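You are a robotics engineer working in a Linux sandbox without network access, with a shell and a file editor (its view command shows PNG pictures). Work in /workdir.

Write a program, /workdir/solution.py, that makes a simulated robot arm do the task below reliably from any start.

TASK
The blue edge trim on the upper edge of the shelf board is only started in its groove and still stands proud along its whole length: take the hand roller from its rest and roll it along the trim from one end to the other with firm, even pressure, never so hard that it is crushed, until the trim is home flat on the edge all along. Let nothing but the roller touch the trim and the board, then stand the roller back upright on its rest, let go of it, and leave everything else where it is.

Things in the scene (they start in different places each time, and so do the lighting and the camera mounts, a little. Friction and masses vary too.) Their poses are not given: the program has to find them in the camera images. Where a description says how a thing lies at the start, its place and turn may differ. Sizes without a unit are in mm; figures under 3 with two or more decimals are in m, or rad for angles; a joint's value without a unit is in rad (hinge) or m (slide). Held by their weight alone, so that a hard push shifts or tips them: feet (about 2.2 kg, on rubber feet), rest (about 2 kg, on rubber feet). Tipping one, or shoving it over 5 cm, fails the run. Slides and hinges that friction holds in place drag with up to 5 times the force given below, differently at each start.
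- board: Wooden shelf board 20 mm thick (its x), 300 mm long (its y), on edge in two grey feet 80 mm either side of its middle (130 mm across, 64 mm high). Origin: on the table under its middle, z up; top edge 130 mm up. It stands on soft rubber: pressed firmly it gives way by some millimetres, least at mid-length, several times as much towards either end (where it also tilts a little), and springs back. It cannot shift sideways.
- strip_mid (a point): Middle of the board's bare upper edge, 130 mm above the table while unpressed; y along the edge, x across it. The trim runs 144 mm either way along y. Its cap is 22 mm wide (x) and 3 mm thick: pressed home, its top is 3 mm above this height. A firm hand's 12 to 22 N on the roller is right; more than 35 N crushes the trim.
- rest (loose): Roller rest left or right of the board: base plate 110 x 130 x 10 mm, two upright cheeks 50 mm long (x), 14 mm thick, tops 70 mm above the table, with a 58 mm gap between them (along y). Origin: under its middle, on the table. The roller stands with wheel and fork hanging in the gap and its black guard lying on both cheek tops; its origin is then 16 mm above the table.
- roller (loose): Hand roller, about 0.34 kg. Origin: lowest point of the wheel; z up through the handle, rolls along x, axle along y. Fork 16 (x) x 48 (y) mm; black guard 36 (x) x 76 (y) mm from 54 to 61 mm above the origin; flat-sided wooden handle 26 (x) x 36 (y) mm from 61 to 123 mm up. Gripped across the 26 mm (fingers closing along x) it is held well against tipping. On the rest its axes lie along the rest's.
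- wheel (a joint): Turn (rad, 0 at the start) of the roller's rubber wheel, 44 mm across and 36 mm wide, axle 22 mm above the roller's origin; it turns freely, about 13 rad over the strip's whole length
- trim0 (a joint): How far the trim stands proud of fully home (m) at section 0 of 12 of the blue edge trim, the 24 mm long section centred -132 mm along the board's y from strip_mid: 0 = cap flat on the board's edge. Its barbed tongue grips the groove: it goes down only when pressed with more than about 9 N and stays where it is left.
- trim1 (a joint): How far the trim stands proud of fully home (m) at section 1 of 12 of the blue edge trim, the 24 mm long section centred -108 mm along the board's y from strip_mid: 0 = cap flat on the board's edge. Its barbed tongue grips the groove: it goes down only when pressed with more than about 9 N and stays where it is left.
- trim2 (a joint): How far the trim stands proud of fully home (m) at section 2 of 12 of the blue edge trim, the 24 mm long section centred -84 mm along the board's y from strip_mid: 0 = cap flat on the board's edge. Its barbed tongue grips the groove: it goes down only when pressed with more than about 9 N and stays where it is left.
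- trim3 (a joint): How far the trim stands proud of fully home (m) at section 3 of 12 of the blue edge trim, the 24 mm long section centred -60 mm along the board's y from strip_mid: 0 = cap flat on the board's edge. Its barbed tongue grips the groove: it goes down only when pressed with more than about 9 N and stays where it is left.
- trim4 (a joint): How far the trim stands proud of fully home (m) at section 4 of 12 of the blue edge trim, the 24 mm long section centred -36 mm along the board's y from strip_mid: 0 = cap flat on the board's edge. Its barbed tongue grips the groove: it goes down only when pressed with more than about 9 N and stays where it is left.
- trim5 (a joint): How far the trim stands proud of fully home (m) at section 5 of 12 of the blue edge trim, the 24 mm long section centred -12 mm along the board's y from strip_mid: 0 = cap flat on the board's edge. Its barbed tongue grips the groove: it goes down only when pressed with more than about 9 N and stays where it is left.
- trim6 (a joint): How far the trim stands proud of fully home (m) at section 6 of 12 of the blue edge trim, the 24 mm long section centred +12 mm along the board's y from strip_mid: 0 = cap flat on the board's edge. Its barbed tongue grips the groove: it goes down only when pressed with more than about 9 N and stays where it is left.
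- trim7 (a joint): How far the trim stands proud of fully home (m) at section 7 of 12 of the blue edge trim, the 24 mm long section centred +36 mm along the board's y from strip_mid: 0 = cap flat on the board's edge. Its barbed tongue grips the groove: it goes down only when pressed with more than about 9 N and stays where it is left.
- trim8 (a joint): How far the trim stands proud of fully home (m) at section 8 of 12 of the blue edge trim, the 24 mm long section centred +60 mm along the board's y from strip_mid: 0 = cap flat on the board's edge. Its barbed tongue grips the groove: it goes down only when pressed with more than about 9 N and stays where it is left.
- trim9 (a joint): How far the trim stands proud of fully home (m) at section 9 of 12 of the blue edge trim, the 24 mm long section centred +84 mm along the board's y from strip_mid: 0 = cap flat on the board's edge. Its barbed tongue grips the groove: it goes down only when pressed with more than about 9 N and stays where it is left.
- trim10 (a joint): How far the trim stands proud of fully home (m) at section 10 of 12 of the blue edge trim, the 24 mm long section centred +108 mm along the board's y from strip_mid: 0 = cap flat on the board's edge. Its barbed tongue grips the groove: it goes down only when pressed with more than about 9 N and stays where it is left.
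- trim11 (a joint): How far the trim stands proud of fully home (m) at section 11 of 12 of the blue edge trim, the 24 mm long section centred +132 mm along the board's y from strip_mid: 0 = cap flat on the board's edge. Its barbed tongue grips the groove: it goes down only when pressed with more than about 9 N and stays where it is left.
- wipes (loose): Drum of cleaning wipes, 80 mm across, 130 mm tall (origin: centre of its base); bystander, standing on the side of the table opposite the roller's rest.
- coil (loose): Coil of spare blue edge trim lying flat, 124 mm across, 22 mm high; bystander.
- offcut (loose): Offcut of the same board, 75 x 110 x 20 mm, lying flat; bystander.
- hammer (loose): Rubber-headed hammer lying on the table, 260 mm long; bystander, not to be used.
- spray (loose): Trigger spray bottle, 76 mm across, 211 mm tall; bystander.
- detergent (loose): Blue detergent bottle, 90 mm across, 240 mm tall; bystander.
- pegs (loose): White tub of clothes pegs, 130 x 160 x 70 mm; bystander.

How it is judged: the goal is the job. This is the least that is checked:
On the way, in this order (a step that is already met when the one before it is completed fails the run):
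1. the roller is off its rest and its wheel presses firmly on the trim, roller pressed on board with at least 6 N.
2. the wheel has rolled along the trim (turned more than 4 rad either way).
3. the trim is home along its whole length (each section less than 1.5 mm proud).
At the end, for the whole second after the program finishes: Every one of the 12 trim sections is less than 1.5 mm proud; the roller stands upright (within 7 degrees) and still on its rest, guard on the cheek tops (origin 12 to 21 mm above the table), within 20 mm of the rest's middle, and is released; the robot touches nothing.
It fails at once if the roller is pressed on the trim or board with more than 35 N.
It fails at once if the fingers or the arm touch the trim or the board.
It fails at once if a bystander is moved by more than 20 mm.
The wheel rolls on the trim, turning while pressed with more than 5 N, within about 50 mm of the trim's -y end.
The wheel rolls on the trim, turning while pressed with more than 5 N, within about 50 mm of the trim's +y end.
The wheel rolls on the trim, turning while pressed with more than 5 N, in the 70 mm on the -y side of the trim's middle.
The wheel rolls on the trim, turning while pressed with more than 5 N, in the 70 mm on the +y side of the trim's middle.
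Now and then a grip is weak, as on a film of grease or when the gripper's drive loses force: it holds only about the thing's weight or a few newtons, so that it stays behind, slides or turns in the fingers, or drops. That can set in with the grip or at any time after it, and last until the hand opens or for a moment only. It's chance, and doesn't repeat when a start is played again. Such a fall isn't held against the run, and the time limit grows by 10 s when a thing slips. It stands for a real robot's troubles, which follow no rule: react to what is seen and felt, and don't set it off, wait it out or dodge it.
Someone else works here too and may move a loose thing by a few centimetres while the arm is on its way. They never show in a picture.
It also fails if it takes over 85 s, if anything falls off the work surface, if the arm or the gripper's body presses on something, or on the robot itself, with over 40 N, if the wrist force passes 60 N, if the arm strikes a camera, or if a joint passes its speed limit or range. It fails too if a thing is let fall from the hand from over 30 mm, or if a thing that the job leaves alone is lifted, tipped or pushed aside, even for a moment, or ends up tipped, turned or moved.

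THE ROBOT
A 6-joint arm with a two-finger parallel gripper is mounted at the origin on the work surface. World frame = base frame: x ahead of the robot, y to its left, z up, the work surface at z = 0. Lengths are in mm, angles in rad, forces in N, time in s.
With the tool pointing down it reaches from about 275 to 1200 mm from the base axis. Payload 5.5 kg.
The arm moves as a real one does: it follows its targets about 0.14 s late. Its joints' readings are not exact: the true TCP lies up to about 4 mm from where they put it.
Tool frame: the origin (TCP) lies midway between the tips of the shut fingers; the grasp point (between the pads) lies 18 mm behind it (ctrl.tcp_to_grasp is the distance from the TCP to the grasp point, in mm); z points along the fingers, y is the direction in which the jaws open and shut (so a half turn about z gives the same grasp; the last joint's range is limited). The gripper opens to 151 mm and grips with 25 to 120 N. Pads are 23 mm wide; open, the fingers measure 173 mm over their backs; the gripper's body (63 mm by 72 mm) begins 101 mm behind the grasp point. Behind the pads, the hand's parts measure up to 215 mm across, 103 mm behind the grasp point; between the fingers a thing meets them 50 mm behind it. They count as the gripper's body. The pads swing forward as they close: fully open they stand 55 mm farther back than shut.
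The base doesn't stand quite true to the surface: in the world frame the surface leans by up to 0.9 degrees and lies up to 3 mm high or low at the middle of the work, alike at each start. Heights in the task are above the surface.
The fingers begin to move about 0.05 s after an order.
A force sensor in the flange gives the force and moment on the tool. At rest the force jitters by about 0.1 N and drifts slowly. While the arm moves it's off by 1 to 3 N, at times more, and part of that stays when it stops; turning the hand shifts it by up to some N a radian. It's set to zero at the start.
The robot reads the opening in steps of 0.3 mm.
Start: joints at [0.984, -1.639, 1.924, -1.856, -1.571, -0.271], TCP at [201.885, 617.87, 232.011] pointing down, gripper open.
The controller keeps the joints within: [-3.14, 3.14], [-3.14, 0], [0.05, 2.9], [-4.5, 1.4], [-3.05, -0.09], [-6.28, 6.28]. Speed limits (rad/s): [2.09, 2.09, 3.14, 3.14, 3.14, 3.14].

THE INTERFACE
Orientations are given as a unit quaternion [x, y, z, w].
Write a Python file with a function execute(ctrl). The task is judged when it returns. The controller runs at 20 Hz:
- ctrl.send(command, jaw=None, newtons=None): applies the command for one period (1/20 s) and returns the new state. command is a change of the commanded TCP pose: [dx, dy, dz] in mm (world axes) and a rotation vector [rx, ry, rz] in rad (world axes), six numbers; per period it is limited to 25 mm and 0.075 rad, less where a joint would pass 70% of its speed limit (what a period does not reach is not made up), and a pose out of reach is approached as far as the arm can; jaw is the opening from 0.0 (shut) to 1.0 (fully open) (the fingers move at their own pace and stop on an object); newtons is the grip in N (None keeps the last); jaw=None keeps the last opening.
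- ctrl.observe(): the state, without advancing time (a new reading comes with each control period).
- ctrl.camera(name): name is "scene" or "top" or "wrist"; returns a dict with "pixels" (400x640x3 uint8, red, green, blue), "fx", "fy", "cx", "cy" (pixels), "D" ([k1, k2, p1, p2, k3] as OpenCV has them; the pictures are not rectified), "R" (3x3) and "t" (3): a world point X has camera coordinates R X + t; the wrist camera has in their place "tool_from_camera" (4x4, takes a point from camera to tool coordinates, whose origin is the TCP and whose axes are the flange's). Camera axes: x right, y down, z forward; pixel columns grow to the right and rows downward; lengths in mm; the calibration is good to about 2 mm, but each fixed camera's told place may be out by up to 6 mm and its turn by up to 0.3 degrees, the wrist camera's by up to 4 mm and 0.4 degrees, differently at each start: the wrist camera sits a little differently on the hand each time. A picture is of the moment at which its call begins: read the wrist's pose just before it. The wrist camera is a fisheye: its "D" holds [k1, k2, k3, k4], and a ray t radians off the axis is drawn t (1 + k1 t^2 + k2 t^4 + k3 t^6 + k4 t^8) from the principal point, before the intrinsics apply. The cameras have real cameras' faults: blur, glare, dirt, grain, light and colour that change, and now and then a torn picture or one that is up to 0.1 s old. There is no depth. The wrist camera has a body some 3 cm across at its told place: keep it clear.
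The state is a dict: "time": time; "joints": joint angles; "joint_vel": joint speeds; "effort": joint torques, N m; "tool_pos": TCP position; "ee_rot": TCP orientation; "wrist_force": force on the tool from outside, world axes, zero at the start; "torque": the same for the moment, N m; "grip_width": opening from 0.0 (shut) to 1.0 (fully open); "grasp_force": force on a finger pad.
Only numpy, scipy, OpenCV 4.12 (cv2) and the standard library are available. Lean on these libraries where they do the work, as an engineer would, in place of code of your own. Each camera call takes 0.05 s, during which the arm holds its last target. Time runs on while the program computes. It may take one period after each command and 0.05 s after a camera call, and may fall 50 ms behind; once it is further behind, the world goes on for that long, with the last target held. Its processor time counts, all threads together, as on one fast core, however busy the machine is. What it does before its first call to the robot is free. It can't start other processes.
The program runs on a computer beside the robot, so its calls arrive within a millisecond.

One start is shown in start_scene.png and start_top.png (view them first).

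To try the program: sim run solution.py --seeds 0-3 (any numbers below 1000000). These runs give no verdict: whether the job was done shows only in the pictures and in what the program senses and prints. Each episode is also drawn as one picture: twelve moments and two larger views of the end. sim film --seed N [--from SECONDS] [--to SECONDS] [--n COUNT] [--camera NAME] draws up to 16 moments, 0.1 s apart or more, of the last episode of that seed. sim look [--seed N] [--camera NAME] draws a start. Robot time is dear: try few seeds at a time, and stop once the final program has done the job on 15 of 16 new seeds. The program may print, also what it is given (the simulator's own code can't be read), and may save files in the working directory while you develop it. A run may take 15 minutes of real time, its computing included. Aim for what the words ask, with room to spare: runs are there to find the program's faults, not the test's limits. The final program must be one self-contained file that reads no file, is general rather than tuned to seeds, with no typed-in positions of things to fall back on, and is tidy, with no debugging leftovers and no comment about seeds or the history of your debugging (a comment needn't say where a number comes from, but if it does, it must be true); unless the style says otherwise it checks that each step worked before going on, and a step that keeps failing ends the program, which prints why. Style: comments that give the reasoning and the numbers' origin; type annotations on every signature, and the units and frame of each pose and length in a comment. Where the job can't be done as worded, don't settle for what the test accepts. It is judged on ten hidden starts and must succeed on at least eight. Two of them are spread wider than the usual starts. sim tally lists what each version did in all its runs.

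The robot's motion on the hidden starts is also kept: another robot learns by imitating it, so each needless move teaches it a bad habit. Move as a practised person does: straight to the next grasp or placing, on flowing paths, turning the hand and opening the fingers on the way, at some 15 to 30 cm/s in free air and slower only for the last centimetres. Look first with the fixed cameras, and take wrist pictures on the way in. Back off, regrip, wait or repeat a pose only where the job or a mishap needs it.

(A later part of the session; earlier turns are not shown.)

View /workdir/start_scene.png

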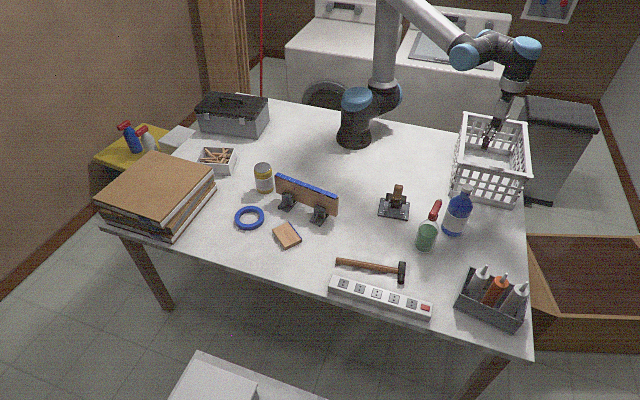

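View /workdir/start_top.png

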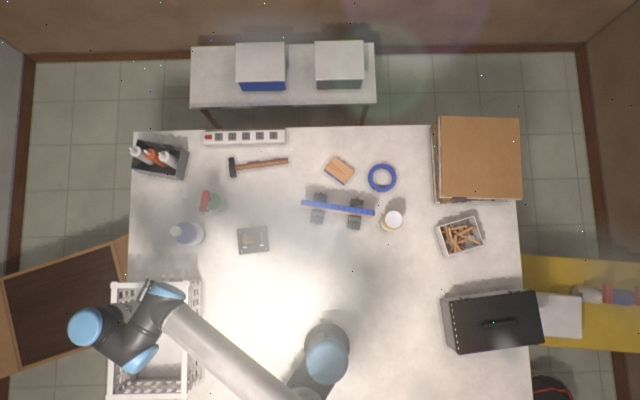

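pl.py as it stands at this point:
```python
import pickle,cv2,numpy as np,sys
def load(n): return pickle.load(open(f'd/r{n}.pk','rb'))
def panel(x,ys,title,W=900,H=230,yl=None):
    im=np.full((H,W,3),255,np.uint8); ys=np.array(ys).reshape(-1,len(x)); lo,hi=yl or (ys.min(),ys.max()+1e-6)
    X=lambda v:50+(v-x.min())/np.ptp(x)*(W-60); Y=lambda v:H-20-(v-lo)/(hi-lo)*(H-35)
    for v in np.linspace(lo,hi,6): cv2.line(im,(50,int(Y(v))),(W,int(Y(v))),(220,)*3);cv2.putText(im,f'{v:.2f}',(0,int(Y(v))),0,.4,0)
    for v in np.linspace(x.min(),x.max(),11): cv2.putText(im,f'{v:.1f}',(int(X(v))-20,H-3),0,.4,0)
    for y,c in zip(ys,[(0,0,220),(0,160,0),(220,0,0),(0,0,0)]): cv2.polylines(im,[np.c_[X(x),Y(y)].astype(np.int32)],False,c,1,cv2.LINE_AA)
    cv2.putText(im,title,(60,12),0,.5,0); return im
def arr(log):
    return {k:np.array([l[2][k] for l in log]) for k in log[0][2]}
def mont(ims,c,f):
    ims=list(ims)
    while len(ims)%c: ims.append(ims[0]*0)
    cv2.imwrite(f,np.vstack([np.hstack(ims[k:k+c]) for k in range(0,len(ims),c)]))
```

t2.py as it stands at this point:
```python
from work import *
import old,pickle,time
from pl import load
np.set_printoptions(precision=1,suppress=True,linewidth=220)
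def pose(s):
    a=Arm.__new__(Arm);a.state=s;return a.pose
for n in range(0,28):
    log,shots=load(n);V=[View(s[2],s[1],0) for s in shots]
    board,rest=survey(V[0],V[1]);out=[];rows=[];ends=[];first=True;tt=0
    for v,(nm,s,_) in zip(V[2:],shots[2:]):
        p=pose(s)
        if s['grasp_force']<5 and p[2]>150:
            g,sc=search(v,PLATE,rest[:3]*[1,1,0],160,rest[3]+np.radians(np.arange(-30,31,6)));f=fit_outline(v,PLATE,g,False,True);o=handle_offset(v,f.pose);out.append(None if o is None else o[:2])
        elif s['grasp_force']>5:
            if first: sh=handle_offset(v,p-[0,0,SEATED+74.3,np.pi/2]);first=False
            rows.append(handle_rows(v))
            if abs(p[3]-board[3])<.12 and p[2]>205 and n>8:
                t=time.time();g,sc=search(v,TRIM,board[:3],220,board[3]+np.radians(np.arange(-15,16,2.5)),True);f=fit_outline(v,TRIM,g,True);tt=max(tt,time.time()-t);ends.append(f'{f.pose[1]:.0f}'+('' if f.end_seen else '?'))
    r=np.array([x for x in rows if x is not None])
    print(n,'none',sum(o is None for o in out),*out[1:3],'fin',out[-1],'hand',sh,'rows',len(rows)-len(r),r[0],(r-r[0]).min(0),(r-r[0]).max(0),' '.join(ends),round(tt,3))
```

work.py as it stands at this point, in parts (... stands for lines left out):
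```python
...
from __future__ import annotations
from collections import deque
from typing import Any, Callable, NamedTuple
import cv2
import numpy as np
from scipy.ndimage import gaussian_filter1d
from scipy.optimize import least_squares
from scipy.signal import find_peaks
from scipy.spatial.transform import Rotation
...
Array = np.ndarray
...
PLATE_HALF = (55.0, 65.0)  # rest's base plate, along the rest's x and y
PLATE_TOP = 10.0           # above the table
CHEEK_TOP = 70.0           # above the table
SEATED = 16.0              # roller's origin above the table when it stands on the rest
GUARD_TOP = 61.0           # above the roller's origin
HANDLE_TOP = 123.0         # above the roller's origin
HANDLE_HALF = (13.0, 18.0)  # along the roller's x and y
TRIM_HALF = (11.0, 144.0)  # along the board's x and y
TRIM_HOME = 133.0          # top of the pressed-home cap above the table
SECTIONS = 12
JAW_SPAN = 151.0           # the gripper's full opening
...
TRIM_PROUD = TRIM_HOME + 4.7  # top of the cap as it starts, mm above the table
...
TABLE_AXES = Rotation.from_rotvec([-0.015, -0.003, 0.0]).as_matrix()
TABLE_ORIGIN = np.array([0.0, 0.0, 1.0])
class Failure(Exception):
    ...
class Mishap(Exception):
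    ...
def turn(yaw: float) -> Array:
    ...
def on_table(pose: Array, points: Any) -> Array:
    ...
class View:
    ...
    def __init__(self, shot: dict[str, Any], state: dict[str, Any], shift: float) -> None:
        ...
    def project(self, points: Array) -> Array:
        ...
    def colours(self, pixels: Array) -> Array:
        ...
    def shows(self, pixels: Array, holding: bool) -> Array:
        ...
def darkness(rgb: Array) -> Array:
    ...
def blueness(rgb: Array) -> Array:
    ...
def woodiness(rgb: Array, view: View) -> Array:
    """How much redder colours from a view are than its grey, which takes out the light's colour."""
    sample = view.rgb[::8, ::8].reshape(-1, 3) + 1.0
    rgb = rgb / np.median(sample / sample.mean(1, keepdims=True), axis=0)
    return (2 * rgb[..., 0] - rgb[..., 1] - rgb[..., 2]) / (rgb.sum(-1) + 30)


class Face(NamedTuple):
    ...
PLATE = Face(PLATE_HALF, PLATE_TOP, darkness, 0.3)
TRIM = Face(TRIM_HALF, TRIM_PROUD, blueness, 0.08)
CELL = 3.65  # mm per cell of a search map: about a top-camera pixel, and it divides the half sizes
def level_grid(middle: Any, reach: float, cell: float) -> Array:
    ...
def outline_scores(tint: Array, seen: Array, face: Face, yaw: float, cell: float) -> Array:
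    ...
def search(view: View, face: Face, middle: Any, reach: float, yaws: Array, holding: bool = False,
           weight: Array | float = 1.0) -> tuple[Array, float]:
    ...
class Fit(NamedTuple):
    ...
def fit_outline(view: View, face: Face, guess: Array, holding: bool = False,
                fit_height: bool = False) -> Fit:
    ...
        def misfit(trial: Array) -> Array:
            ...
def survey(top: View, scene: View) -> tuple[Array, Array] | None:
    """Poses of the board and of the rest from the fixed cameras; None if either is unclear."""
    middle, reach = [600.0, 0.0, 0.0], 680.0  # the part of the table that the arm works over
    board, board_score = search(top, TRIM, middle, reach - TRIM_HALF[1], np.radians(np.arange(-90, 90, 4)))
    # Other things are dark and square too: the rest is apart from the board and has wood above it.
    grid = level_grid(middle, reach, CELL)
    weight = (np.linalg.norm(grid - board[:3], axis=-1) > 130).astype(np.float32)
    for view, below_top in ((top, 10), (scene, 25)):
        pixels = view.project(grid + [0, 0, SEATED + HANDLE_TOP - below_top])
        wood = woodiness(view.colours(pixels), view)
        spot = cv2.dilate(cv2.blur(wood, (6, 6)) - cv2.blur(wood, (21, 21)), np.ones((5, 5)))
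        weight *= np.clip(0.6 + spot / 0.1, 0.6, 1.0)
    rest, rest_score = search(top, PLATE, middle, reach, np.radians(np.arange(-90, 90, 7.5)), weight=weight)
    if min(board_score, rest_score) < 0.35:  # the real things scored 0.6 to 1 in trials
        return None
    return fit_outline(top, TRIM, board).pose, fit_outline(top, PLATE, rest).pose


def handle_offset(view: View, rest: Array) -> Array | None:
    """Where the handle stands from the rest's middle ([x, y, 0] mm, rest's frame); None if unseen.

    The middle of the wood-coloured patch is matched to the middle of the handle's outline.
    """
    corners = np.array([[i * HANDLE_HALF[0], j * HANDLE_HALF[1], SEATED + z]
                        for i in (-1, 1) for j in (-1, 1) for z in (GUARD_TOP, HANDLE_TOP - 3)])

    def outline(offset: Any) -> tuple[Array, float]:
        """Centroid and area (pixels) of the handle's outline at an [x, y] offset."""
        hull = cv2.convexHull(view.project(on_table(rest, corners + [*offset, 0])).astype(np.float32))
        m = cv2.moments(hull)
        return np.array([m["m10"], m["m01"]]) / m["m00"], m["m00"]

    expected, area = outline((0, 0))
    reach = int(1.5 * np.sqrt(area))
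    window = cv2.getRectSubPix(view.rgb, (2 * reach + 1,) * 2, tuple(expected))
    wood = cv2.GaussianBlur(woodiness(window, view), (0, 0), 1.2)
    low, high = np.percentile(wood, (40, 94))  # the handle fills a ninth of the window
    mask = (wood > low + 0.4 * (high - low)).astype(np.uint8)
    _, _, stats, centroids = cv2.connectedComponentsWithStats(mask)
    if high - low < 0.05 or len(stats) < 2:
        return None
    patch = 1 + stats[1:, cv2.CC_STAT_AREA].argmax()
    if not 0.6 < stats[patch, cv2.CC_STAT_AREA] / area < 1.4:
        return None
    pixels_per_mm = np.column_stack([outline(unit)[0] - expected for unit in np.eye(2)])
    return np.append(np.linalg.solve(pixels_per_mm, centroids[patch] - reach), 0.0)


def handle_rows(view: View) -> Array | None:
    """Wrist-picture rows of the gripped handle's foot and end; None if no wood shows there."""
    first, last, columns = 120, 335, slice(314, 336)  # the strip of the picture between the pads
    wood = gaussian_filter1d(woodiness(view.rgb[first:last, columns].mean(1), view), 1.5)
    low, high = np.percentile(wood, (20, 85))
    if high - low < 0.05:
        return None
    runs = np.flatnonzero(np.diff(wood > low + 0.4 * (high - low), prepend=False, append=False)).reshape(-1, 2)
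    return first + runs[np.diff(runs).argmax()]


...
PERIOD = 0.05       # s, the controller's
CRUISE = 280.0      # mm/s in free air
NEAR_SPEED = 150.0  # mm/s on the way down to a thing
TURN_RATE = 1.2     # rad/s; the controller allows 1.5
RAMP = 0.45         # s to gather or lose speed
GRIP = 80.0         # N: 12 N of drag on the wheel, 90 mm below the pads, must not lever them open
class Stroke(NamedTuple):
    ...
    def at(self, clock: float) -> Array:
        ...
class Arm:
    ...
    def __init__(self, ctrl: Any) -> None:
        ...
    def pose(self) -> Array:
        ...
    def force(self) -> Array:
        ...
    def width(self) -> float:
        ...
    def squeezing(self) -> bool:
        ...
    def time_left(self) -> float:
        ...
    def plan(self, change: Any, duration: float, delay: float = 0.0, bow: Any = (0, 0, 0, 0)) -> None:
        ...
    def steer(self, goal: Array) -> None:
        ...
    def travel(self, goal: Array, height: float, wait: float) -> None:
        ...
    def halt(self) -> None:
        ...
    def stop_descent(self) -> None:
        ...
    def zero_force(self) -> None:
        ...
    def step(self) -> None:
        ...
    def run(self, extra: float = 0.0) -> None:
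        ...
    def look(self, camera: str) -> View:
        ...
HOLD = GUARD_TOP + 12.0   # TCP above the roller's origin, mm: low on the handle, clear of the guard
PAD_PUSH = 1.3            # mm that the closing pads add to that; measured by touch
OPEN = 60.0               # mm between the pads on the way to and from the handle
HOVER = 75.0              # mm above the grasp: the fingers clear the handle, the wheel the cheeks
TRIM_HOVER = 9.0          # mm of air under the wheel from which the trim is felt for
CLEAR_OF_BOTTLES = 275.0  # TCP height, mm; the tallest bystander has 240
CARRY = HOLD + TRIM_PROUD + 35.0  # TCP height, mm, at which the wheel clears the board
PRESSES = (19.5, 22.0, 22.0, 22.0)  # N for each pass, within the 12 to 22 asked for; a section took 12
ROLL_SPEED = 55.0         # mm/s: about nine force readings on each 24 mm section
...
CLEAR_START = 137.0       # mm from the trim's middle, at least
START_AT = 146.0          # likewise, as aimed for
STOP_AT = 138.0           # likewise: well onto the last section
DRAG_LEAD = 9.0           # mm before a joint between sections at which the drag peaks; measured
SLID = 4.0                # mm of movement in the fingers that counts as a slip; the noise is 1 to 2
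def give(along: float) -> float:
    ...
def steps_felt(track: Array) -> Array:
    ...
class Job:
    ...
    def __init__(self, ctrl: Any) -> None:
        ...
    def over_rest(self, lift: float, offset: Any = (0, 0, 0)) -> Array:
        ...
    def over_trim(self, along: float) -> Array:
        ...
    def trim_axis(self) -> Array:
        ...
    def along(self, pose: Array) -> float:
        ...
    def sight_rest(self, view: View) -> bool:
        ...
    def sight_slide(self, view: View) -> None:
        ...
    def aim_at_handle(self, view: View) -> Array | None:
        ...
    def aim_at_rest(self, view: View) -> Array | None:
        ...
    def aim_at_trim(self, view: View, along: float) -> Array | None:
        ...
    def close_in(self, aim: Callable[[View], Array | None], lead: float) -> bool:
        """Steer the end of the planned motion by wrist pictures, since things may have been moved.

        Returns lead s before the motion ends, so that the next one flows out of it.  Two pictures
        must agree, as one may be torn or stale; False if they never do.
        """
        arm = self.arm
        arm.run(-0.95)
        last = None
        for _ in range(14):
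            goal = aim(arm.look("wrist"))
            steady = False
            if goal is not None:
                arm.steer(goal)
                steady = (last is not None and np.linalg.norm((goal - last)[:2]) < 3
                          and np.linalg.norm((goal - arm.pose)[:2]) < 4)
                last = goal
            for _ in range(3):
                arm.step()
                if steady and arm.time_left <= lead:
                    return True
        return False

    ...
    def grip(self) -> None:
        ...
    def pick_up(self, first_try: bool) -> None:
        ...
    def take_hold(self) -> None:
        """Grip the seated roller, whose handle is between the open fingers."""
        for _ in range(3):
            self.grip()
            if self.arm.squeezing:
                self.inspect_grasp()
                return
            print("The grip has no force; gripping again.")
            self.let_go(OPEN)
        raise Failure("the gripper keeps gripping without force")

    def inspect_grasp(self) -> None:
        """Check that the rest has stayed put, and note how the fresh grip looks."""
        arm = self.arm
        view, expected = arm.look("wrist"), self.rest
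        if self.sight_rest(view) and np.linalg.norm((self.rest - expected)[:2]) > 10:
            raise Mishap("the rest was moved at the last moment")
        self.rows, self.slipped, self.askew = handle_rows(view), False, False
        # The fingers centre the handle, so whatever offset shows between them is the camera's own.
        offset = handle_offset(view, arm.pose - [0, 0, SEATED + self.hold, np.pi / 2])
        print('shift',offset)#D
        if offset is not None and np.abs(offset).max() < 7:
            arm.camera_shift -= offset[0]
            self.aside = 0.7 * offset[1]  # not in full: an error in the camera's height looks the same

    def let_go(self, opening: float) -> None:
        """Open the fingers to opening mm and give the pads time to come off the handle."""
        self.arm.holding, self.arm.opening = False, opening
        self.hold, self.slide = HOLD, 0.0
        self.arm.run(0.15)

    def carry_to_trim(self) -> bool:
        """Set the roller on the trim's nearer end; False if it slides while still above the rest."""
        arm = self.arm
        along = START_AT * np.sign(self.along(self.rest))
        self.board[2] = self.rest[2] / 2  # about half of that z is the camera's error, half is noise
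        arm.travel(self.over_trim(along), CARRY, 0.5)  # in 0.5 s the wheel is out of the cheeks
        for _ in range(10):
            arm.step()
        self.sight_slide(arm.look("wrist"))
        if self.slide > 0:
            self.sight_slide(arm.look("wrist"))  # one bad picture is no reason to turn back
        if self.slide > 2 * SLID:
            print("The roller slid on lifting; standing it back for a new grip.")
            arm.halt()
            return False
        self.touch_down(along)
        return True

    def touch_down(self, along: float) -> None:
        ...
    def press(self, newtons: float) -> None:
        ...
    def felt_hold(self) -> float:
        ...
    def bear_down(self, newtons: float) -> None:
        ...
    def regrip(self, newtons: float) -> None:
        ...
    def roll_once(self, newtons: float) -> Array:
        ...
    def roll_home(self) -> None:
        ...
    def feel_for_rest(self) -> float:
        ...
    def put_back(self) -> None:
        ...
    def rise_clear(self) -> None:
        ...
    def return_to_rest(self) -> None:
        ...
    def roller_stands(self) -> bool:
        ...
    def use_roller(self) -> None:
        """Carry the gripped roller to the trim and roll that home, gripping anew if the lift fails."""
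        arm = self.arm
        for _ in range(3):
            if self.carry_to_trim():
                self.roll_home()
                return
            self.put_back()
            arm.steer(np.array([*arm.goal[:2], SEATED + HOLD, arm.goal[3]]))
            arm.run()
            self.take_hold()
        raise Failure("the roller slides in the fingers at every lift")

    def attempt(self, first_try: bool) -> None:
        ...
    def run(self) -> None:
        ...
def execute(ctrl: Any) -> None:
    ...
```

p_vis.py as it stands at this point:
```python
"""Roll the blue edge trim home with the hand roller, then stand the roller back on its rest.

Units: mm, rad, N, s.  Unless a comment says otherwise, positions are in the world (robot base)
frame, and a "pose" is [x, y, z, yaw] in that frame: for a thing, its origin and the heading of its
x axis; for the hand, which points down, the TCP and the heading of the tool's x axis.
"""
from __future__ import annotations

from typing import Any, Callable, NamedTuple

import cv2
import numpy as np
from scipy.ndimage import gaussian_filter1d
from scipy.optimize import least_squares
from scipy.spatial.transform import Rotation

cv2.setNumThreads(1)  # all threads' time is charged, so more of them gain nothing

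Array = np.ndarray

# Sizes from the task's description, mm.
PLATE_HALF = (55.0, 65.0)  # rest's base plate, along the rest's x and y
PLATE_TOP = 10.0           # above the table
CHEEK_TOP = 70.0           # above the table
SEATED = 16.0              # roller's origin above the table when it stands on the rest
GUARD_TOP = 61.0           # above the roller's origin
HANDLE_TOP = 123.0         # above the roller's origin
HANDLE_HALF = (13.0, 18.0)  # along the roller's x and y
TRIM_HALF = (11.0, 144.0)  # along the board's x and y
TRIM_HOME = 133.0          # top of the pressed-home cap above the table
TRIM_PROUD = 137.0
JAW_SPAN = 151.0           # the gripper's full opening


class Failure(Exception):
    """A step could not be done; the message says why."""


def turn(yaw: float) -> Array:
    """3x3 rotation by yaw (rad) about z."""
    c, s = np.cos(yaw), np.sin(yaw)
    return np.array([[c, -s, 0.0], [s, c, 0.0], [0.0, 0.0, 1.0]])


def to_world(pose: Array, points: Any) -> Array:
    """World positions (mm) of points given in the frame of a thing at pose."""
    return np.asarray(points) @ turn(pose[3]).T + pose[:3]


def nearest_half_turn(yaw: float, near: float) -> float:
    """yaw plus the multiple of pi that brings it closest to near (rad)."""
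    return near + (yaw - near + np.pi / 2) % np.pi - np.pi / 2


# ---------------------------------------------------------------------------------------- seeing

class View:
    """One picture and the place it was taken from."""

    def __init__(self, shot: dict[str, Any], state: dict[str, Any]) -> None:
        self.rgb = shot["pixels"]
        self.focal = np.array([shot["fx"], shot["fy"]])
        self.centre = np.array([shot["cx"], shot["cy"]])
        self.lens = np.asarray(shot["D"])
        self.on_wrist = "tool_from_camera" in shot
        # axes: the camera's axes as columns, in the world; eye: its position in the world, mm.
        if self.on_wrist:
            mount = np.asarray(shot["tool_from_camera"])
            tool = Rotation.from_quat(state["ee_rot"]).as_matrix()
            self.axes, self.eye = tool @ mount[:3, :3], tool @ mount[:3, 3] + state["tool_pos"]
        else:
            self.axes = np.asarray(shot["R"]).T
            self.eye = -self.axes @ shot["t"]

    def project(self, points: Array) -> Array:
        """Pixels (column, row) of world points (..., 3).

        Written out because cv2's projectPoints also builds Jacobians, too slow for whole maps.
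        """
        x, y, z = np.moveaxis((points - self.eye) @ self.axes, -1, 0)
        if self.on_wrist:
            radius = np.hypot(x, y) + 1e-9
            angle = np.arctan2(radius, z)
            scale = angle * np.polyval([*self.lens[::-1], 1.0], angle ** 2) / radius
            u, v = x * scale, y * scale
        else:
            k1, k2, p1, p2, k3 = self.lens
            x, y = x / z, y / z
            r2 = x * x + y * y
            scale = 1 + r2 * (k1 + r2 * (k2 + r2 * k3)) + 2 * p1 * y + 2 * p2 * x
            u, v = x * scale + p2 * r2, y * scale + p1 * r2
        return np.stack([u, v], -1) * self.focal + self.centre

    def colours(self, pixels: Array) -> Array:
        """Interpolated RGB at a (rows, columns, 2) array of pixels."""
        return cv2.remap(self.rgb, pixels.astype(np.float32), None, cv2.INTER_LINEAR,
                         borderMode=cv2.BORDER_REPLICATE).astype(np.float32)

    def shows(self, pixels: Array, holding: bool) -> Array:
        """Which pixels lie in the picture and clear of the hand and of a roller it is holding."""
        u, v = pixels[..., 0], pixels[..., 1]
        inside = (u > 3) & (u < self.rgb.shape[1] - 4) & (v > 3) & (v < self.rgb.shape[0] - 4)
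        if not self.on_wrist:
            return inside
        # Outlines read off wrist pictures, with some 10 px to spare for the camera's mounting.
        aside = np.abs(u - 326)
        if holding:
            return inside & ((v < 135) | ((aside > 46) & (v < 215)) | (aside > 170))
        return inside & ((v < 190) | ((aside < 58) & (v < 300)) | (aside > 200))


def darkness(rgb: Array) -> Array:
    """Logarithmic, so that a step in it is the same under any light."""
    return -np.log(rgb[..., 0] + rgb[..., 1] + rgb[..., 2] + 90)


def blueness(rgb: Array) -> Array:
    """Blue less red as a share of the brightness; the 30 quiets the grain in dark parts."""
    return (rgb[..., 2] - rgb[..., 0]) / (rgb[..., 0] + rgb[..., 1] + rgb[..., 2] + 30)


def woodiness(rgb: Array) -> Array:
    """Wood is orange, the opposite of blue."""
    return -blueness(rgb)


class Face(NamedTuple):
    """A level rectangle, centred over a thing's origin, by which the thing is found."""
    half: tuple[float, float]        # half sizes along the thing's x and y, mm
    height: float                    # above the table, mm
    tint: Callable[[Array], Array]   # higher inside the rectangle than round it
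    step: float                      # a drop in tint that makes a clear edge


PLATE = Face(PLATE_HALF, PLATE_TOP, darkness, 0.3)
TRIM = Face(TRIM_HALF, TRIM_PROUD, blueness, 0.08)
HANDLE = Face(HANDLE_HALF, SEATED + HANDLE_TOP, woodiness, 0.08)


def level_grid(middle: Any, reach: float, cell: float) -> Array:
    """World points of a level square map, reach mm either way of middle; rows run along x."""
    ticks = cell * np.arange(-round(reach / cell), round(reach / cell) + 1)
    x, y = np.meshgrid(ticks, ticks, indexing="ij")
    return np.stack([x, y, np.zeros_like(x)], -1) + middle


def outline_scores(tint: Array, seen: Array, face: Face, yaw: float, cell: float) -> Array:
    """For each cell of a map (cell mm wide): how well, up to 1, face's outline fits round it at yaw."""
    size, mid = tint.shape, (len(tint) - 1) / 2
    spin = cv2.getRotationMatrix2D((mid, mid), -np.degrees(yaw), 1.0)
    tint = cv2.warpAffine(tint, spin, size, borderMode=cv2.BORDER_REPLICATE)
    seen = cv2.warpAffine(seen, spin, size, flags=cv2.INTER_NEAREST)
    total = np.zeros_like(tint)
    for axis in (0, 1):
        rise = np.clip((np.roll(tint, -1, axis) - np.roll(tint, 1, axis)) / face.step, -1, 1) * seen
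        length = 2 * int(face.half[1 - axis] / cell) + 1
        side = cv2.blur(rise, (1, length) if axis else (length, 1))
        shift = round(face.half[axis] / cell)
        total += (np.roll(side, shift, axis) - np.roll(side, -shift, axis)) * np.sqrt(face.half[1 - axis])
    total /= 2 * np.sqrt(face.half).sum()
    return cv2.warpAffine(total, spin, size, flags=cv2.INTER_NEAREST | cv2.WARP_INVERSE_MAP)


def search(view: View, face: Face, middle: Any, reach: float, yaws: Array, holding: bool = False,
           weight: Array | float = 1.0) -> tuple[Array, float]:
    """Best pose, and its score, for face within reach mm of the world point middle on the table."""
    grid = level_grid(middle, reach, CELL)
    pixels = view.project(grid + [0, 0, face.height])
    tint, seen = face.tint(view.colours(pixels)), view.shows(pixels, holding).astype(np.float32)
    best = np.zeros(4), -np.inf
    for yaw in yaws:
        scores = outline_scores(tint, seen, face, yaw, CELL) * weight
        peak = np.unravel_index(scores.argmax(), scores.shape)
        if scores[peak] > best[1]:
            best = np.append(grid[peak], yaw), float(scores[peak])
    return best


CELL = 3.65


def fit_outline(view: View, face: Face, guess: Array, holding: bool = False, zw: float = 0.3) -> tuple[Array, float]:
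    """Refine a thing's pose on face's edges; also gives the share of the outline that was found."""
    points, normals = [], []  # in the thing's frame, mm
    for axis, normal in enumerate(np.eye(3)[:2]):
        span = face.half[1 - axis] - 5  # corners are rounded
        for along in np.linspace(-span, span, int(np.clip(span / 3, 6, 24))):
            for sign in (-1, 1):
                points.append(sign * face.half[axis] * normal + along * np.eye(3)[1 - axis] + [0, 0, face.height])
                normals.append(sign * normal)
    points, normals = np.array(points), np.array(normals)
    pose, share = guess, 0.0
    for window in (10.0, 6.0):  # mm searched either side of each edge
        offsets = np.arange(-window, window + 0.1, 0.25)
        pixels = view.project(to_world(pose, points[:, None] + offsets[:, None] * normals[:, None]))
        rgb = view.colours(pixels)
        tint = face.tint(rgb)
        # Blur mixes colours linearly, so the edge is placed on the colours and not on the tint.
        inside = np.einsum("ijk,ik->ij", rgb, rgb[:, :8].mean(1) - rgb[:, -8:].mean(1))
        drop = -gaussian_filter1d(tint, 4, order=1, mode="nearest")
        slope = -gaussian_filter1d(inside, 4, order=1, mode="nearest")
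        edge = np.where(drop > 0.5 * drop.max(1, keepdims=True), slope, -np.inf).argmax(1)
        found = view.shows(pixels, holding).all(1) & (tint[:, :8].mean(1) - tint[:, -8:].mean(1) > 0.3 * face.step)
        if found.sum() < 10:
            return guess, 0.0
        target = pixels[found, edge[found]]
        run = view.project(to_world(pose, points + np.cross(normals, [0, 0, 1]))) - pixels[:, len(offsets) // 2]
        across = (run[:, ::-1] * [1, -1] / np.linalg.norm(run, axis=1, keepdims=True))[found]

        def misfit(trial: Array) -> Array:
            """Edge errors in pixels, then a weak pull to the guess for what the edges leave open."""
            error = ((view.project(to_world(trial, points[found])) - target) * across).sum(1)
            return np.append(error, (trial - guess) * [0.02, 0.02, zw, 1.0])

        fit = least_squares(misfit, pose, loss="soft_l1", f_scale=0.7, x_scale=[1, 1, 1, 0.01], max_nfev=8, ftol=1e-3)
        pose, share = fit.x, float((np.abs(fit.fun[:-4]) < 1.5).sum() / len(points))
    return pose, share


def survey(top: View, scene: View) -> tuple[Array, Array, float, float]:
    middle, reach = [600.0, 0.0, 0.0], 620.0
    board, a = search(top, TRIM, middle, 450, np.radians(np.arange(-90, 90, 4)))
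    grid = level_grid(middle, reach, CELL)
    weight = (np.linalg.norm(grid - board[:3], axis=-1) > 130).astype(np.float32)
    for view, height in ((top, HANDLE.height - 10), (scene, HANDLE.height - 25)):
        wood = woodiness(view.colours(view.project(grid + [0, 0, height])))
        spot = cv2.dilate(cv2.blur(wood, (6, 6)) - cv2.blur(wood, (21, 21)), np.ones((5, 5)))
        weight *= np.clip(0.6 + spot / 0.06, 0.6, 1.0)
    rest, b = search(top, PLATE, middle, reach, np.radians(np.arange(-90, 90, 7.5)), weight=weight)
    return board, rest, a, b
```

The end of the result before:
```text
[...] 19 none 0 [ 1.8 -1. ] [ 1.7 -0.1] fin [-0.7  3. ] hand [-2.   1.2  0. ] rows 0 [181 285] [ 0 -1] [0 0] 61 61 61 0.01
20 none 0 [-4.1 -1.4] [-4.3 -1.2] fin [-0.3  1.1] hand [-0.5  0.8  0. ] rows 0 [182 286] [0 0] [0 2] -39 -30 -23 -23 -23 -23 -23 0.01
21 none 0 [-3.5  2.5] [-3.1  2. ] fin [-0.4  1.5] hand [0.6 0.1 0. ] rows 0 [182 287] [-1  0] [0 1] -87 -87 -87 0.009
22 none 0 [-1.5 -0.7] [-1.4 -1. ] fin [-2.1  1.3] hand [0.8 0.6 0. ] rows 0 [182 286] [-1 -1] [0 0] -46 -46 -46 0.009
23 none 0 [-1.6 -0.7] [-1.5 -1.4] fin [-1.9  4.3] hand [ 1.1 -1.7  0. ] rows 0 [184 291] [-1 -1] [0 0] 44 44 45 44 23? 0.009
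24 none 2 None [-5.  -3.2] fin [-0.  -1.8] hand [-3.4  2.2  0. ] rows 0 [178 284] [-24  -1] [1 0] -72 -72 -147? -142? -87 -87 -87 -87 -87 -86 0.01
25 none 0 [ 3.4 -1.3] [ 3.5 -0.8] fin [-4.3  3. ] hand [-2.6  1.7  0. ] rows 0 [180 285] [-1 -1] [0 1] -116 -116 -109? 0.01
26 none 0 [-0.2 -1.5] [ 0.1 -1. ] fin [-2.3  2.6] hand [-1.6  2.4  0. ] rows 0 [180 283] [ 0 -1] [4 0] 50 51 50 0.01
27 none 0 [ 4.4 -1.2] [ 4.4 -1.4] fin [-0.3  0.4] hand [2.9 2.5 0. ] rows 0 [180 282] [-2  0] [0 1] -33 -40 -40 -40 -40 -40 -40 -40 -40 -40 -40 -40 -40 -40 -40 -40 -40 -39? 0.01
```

```bash
cd /workdir; python3 - <<'E'
from pl import *
from work import *
I=[]
log,shots=load(24);I+=[s[2]['pixels'][...,::-1] for s in shots[2:5]]
for n in (24,15,1):
    log,shots=load(n);h=[s for s in shots if s[1]['grasp_force']>5];r=[handle_rows(View(s[2],s[1],0)) for s in h];print(n,np.array(r).T)
    I.append(h[np.argmin([x[0] for x in r])][2]['pixels'][...,::-1])
mont(I,3,'pics/b.png')
E
```

View /workdir/pics/b.png

```text
24 [[178 178 175 177 179 179 178 178 178 178 178 179 179 179 154 176 178 178]
 [284 284 283 283 283 283 283 283 283 283 283 283 283 283 283 283 284 284]]
15 [[181 182 149 177 178 179 179 182 181 181]
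 [287 287 286 286 286 286 286 286 335 335]]
1 [[176 180 180 175 175 170 169 163 178 178 179 180 180 180]
 [280 284 284 284 284 284 284 284 284 284 284 284 284 284]]
```

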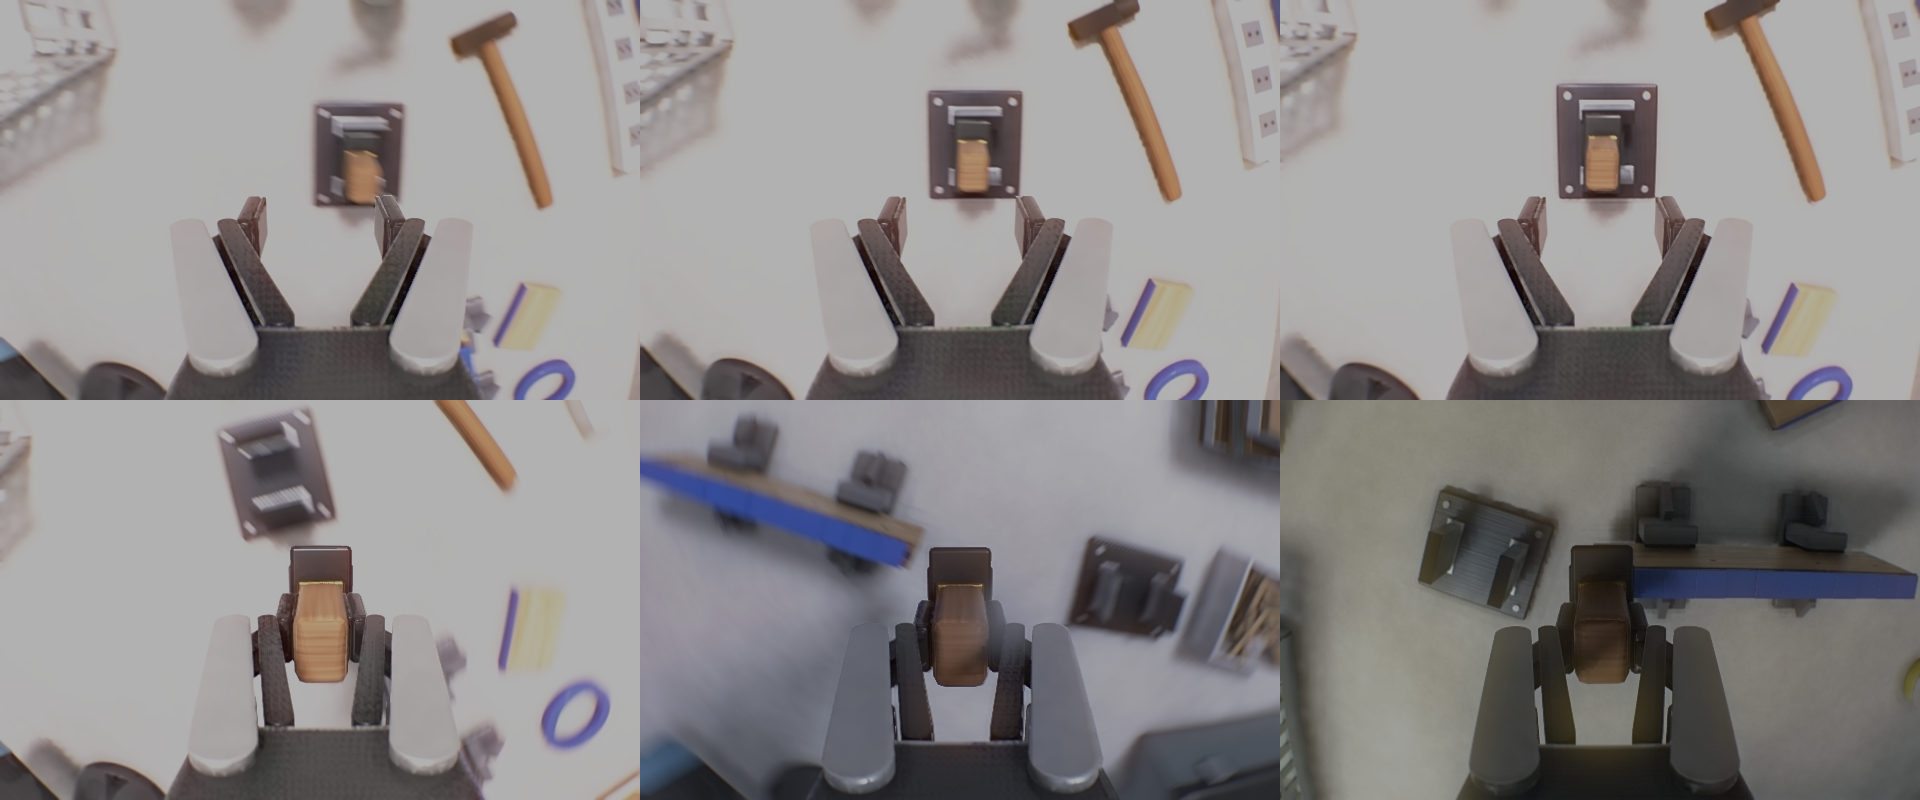

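```bash
cd /workdir; python3 - <<'E'
v=open('work.py').read()
def rep(x,y):
    global v
    assert v.count(x)==1,x
    v=v.replace(x,y)
rep("    return (2 * rgb[..., 0] - rgb[..., 1] - rgb[..., 2]) / (rgb.sum(-1) + 30)","    # The 200 quiets black parts, which often have a reddish cast.\n    return (2 * rgb[..., 0] - rgb[..., 1] - rgb[..., 2]) / (rgb.sum(-1) + 200)")
v=v.replace("high - low < 0.05","high - low < 0.03")
rep("spot / 0.1","spot / 0.06")
rep('''self.askew = handle_rows(view), False, False
''','''self.askew = handle_rows(view), False, False
        if self.rows is not None and self.rows[1] > 305:  # run on into wood on the table
            self.rows[1] = self.rows[0] + 104             # a fresh grip spans some 104 rows, to row 285
''')
rep("def carry_to_trim(self) -> bool:","def carry_to_trim(self, may_turn_back: bool) -> bool:")
rep("False if it slides while still above the rest.","False if it slides on lifting and is to go back.")
rep("        if self.slide > 2 * SLID:\n","        if may_turn_back and self.slide > 2 * SLID:\n")
rep('''        for _ in range(3):
            if self.carry_to_trim():
                self.roll_home()
                return
''','''        for may_turn_back in (True, True, False):  # at the last, the grip is renewed on the trim
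            if self.carry_to_trim(may_turn_back):
                break
''')
rep('''        raise Failure("the roller slides in the fingers at every lift")
''','''        self.roll_home()
''')
open('work.py','w').write(v)
E
python3 t2.py | cut -c1-150; python3 - <<'E'
from work import *
import pickle
for i in range(16):
    o=pickle.load(open(f'd/s{i}.pk','rb')); r=np.array([np.concatenate(survey(View(o['top'][k],0,0),View(o['scene'][k],0,0))) for k in range(3)]);print(i,r[0,4:6].round(),np.ptp(r,axis=0).max().round(1),end=' | ')
E
```

```text
0 none 0 [-5.2  1.4] [-5.3  2. ] fin [0.1 4.3] hand [0.8 4.4 0. ] rows 0 [175 279] [-1 -2] [1 0]  0
1 none 1 [ 0.9 -3.6] [ 1.6 -4.1] fin [ 0.1 -0. ] hand [-3.3  2.3  0. ] rows 0 [177 280] [-4  0] [4 4]  0
2 none 0 [0.2 2.8] [0.7 0.6] fin [ 0.2 -1.2] hand [0.5 1.1 0. ] rows 0 [181 286] [-11 -23] [5 2]  0
3 none 0 [2.8 1.7] [1.7 1.7] fin [-0.4  1.6] hand [ 0.3 -0.3  0. ] rows 0 [184 288] [-1 -1] [0 1]  0
4 none 0 [2.2 2.3] [2.7 2.3] fin [-0.3  2.5] hand [-0.5  4.   0. ] rows 0 [177 279] [0 0] [1 1]  0
5 none 0 [5.  5.3] [5.  2.4] fin [0.6 0.1] hand [ 0.7 -0.9  0. ] rows 0 [185 289] [-2 -4] [0 0]  0
6 none 0 [6.8 1.4] [6.8 4.2] fin [ 0.4 -1. ] hand [ 0.9 -3.8  0. ] rows 0 [198 291] [0 0] [ 8 44]  0
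7 none 0 [-1.6 -2.8] [-1.3 -2.4] fin [-3.6 -1.3] hand [-0.4  3.5  0. ] rows 0 [177 279] [ -6 -13] [9 8]  0
8 none 0 [-3.9  0.4] [-3.8  1.4] fin [-1.1  2.3] hand [-1.2 -0.6  0. ] rows 0 [184 288] [-1  0] [0 3]  0
9 none 0 [4.9 2.7] [4.6 2.2] fin [1.3 1. ] hand [ 1.7 -0.7  0. ] rows 0 [183 289] [ 0 -1] [6 0] -18 -18 0.01
10 none 0 [2.8 1.8] [2.7 1.7] fin [-4.3  0.5] hand [-3.1  1.7  0. ] rows 0 [181 283] [-1 -4] [2 3] -48 -47 0.01
11 none 0 [-4.  -2.3] [-3.8 -0.9] fin [0.1 1.9] hand [0.4 1.6 0. ] rows 0 [183 280] [0 0] [8 1] -120 -119 0.009
12 none 0 [-2.8 -0.6] [-3.  -0.7] fin [-1.   2.2] hand [-0.3  1.   0. ] rows 0 [181 286] [-1 -1] [0 0] 47 47 0.01
13 none 0 [-2.1  0.4] [-1.8  0.7] fin [2.4 1.2] hand [ 2.1 -0.   0. ] rows 0 [182 288] [ 0 -2] [1 0] 12 179? -26? -25? -12? -14 -14 0.011
14 none 0 [ 3.7 -1.2] [ 3.5 -0.9] fin [-1.8  0.1] hand [ 0.8 -1.   0. ] rows 0 [185 289] [-2 -2] [0 0] -26 -26 0.009
15 none 0 [ 3.6 -3.3] [ 3.6 -3.4] fin [-5.6  1.9] hand [-4.6  0.   0. ] rows 0 [182 287] [-33  -1] [ 1 48] -15 -14 0.01
16 none 0 [1.5 1.7] [1.5 1.6] fin [-0.4  1. ] hand [-0.5  0.9  0. ] rows 0 [182 286] [-1 -1] [1 0] -87 -87 -118? -118? -91 -92 -91 -91 -95? 0.011
17 none 0 [5.8 2.1] [5.9 2.2] fin [-0.1  2.1] hand [-0.6 -1.6  0. ] rows 0 [184 291] [0 0] [1 1] -159 -159 -158 0.01
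18 none 0 [4.  1.5] [4.2 1.4] fin [-0.5  2.8] hand [0.2 1.2 0. ] rows 0 [181 286] [ 0 -1] [2 0] 45 45 45? 0.01
19 none 0 [ 1.6 -1.4] [ 1.7 -0.3] fin [-0.7  2.8] hand [-2.  1.  0.] rows 0 [181 285] [ 0 -1] [2 0] 61 61 61 0.01
20 none 0 [-4.3 -1.8] [-4.5 -1.3] fin [-0.4  0.8] hand [-0.4  0.5  0. ] rows 0 [183 286] [0 0] [1 2] -39 -30 -23 -23 -23 -23 -23 0.009
21 none 0 [-3.2  2. ] [-3.   2.2] fin [-0.3  1.3] hand [0.5 0.1 0. ] rows 0 [183 287] [-1  0] [0 1] -87 -87 -87 0.009
22 none 0 [-1.3 -0.8] [-1.3 -1.1] fin [-2.  1.] hand [0.9 0.5 0. ] rows 0 [183 286] [-1 -1] [0 0] -46 -46 -46 0.01
23 none 0 [-1.5 -0.9] [-1.2 -1.8] fin [-1.8  4. ] hand [ 0.7 -1.7  0. ] rows 0 [185 291] [-2 -1] [0 1] 44 44 45 44 23? 0.009
24 none 0 [-6.6 -1.9] [-6.1 -1.7] fin [-0.1 -1.8] hand [-3.3  2.   0. ] rows 0 [179 284] [-15  -1] [0 0] -72 -72 -147? -142? -87 -87 -87 -87 -87 -86 0
25 none 0 [ 3.7 -1.9] [ 3.7 -1.2] fin [-4.1  2.6] hand [-2.6  1.2  0. ] rows 0 [181 286] [-1 -2] [0 0] -116 -116 -109? 0.01
26 none 0 [-0.2 -1.6] [ 0.  -1.2] fin [-2.3  2.5] hand [-1.6  2.3  0. ] rows 0 [181 283] [ 0 -1] [5 0] 50 51 50 0.01
27 none 0 [ 4.6 -1.5] [ 4.4 -1.5] fin [-0.1  0.2] hand [2.9 2.3 0. ] rows 0 [181 282] [-2  0] [0 1] -33 -40 -40 -40 -40 -40 -40 -40 -40 -40 -40 -40 -4
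0 [361. 337.] 0.4 | 1 [452. 268.] 0.1 | 2 [428. 271.] 0.4 | 3 [406. 233.] 0.1 | 4 [469. 335.] 0.2 | 5 [ 466. -347.] 0.1 | 6 [ 445. -344.] 0.2 | 7 [597. 352.] 0.1 | 8 [ 384. -373.] 0.2 | 9 [ 551. -302.] 0.4 | 10 [473. 347.] 0.4 | 11 [ 346. -428.] 4.2 | 12 [590. 356.] 0.2 | 13 [379. 342.] 2.8 | 14 [ 427. -335.] 0.5 | 15 [ 392. -406.] 0.3 |
```

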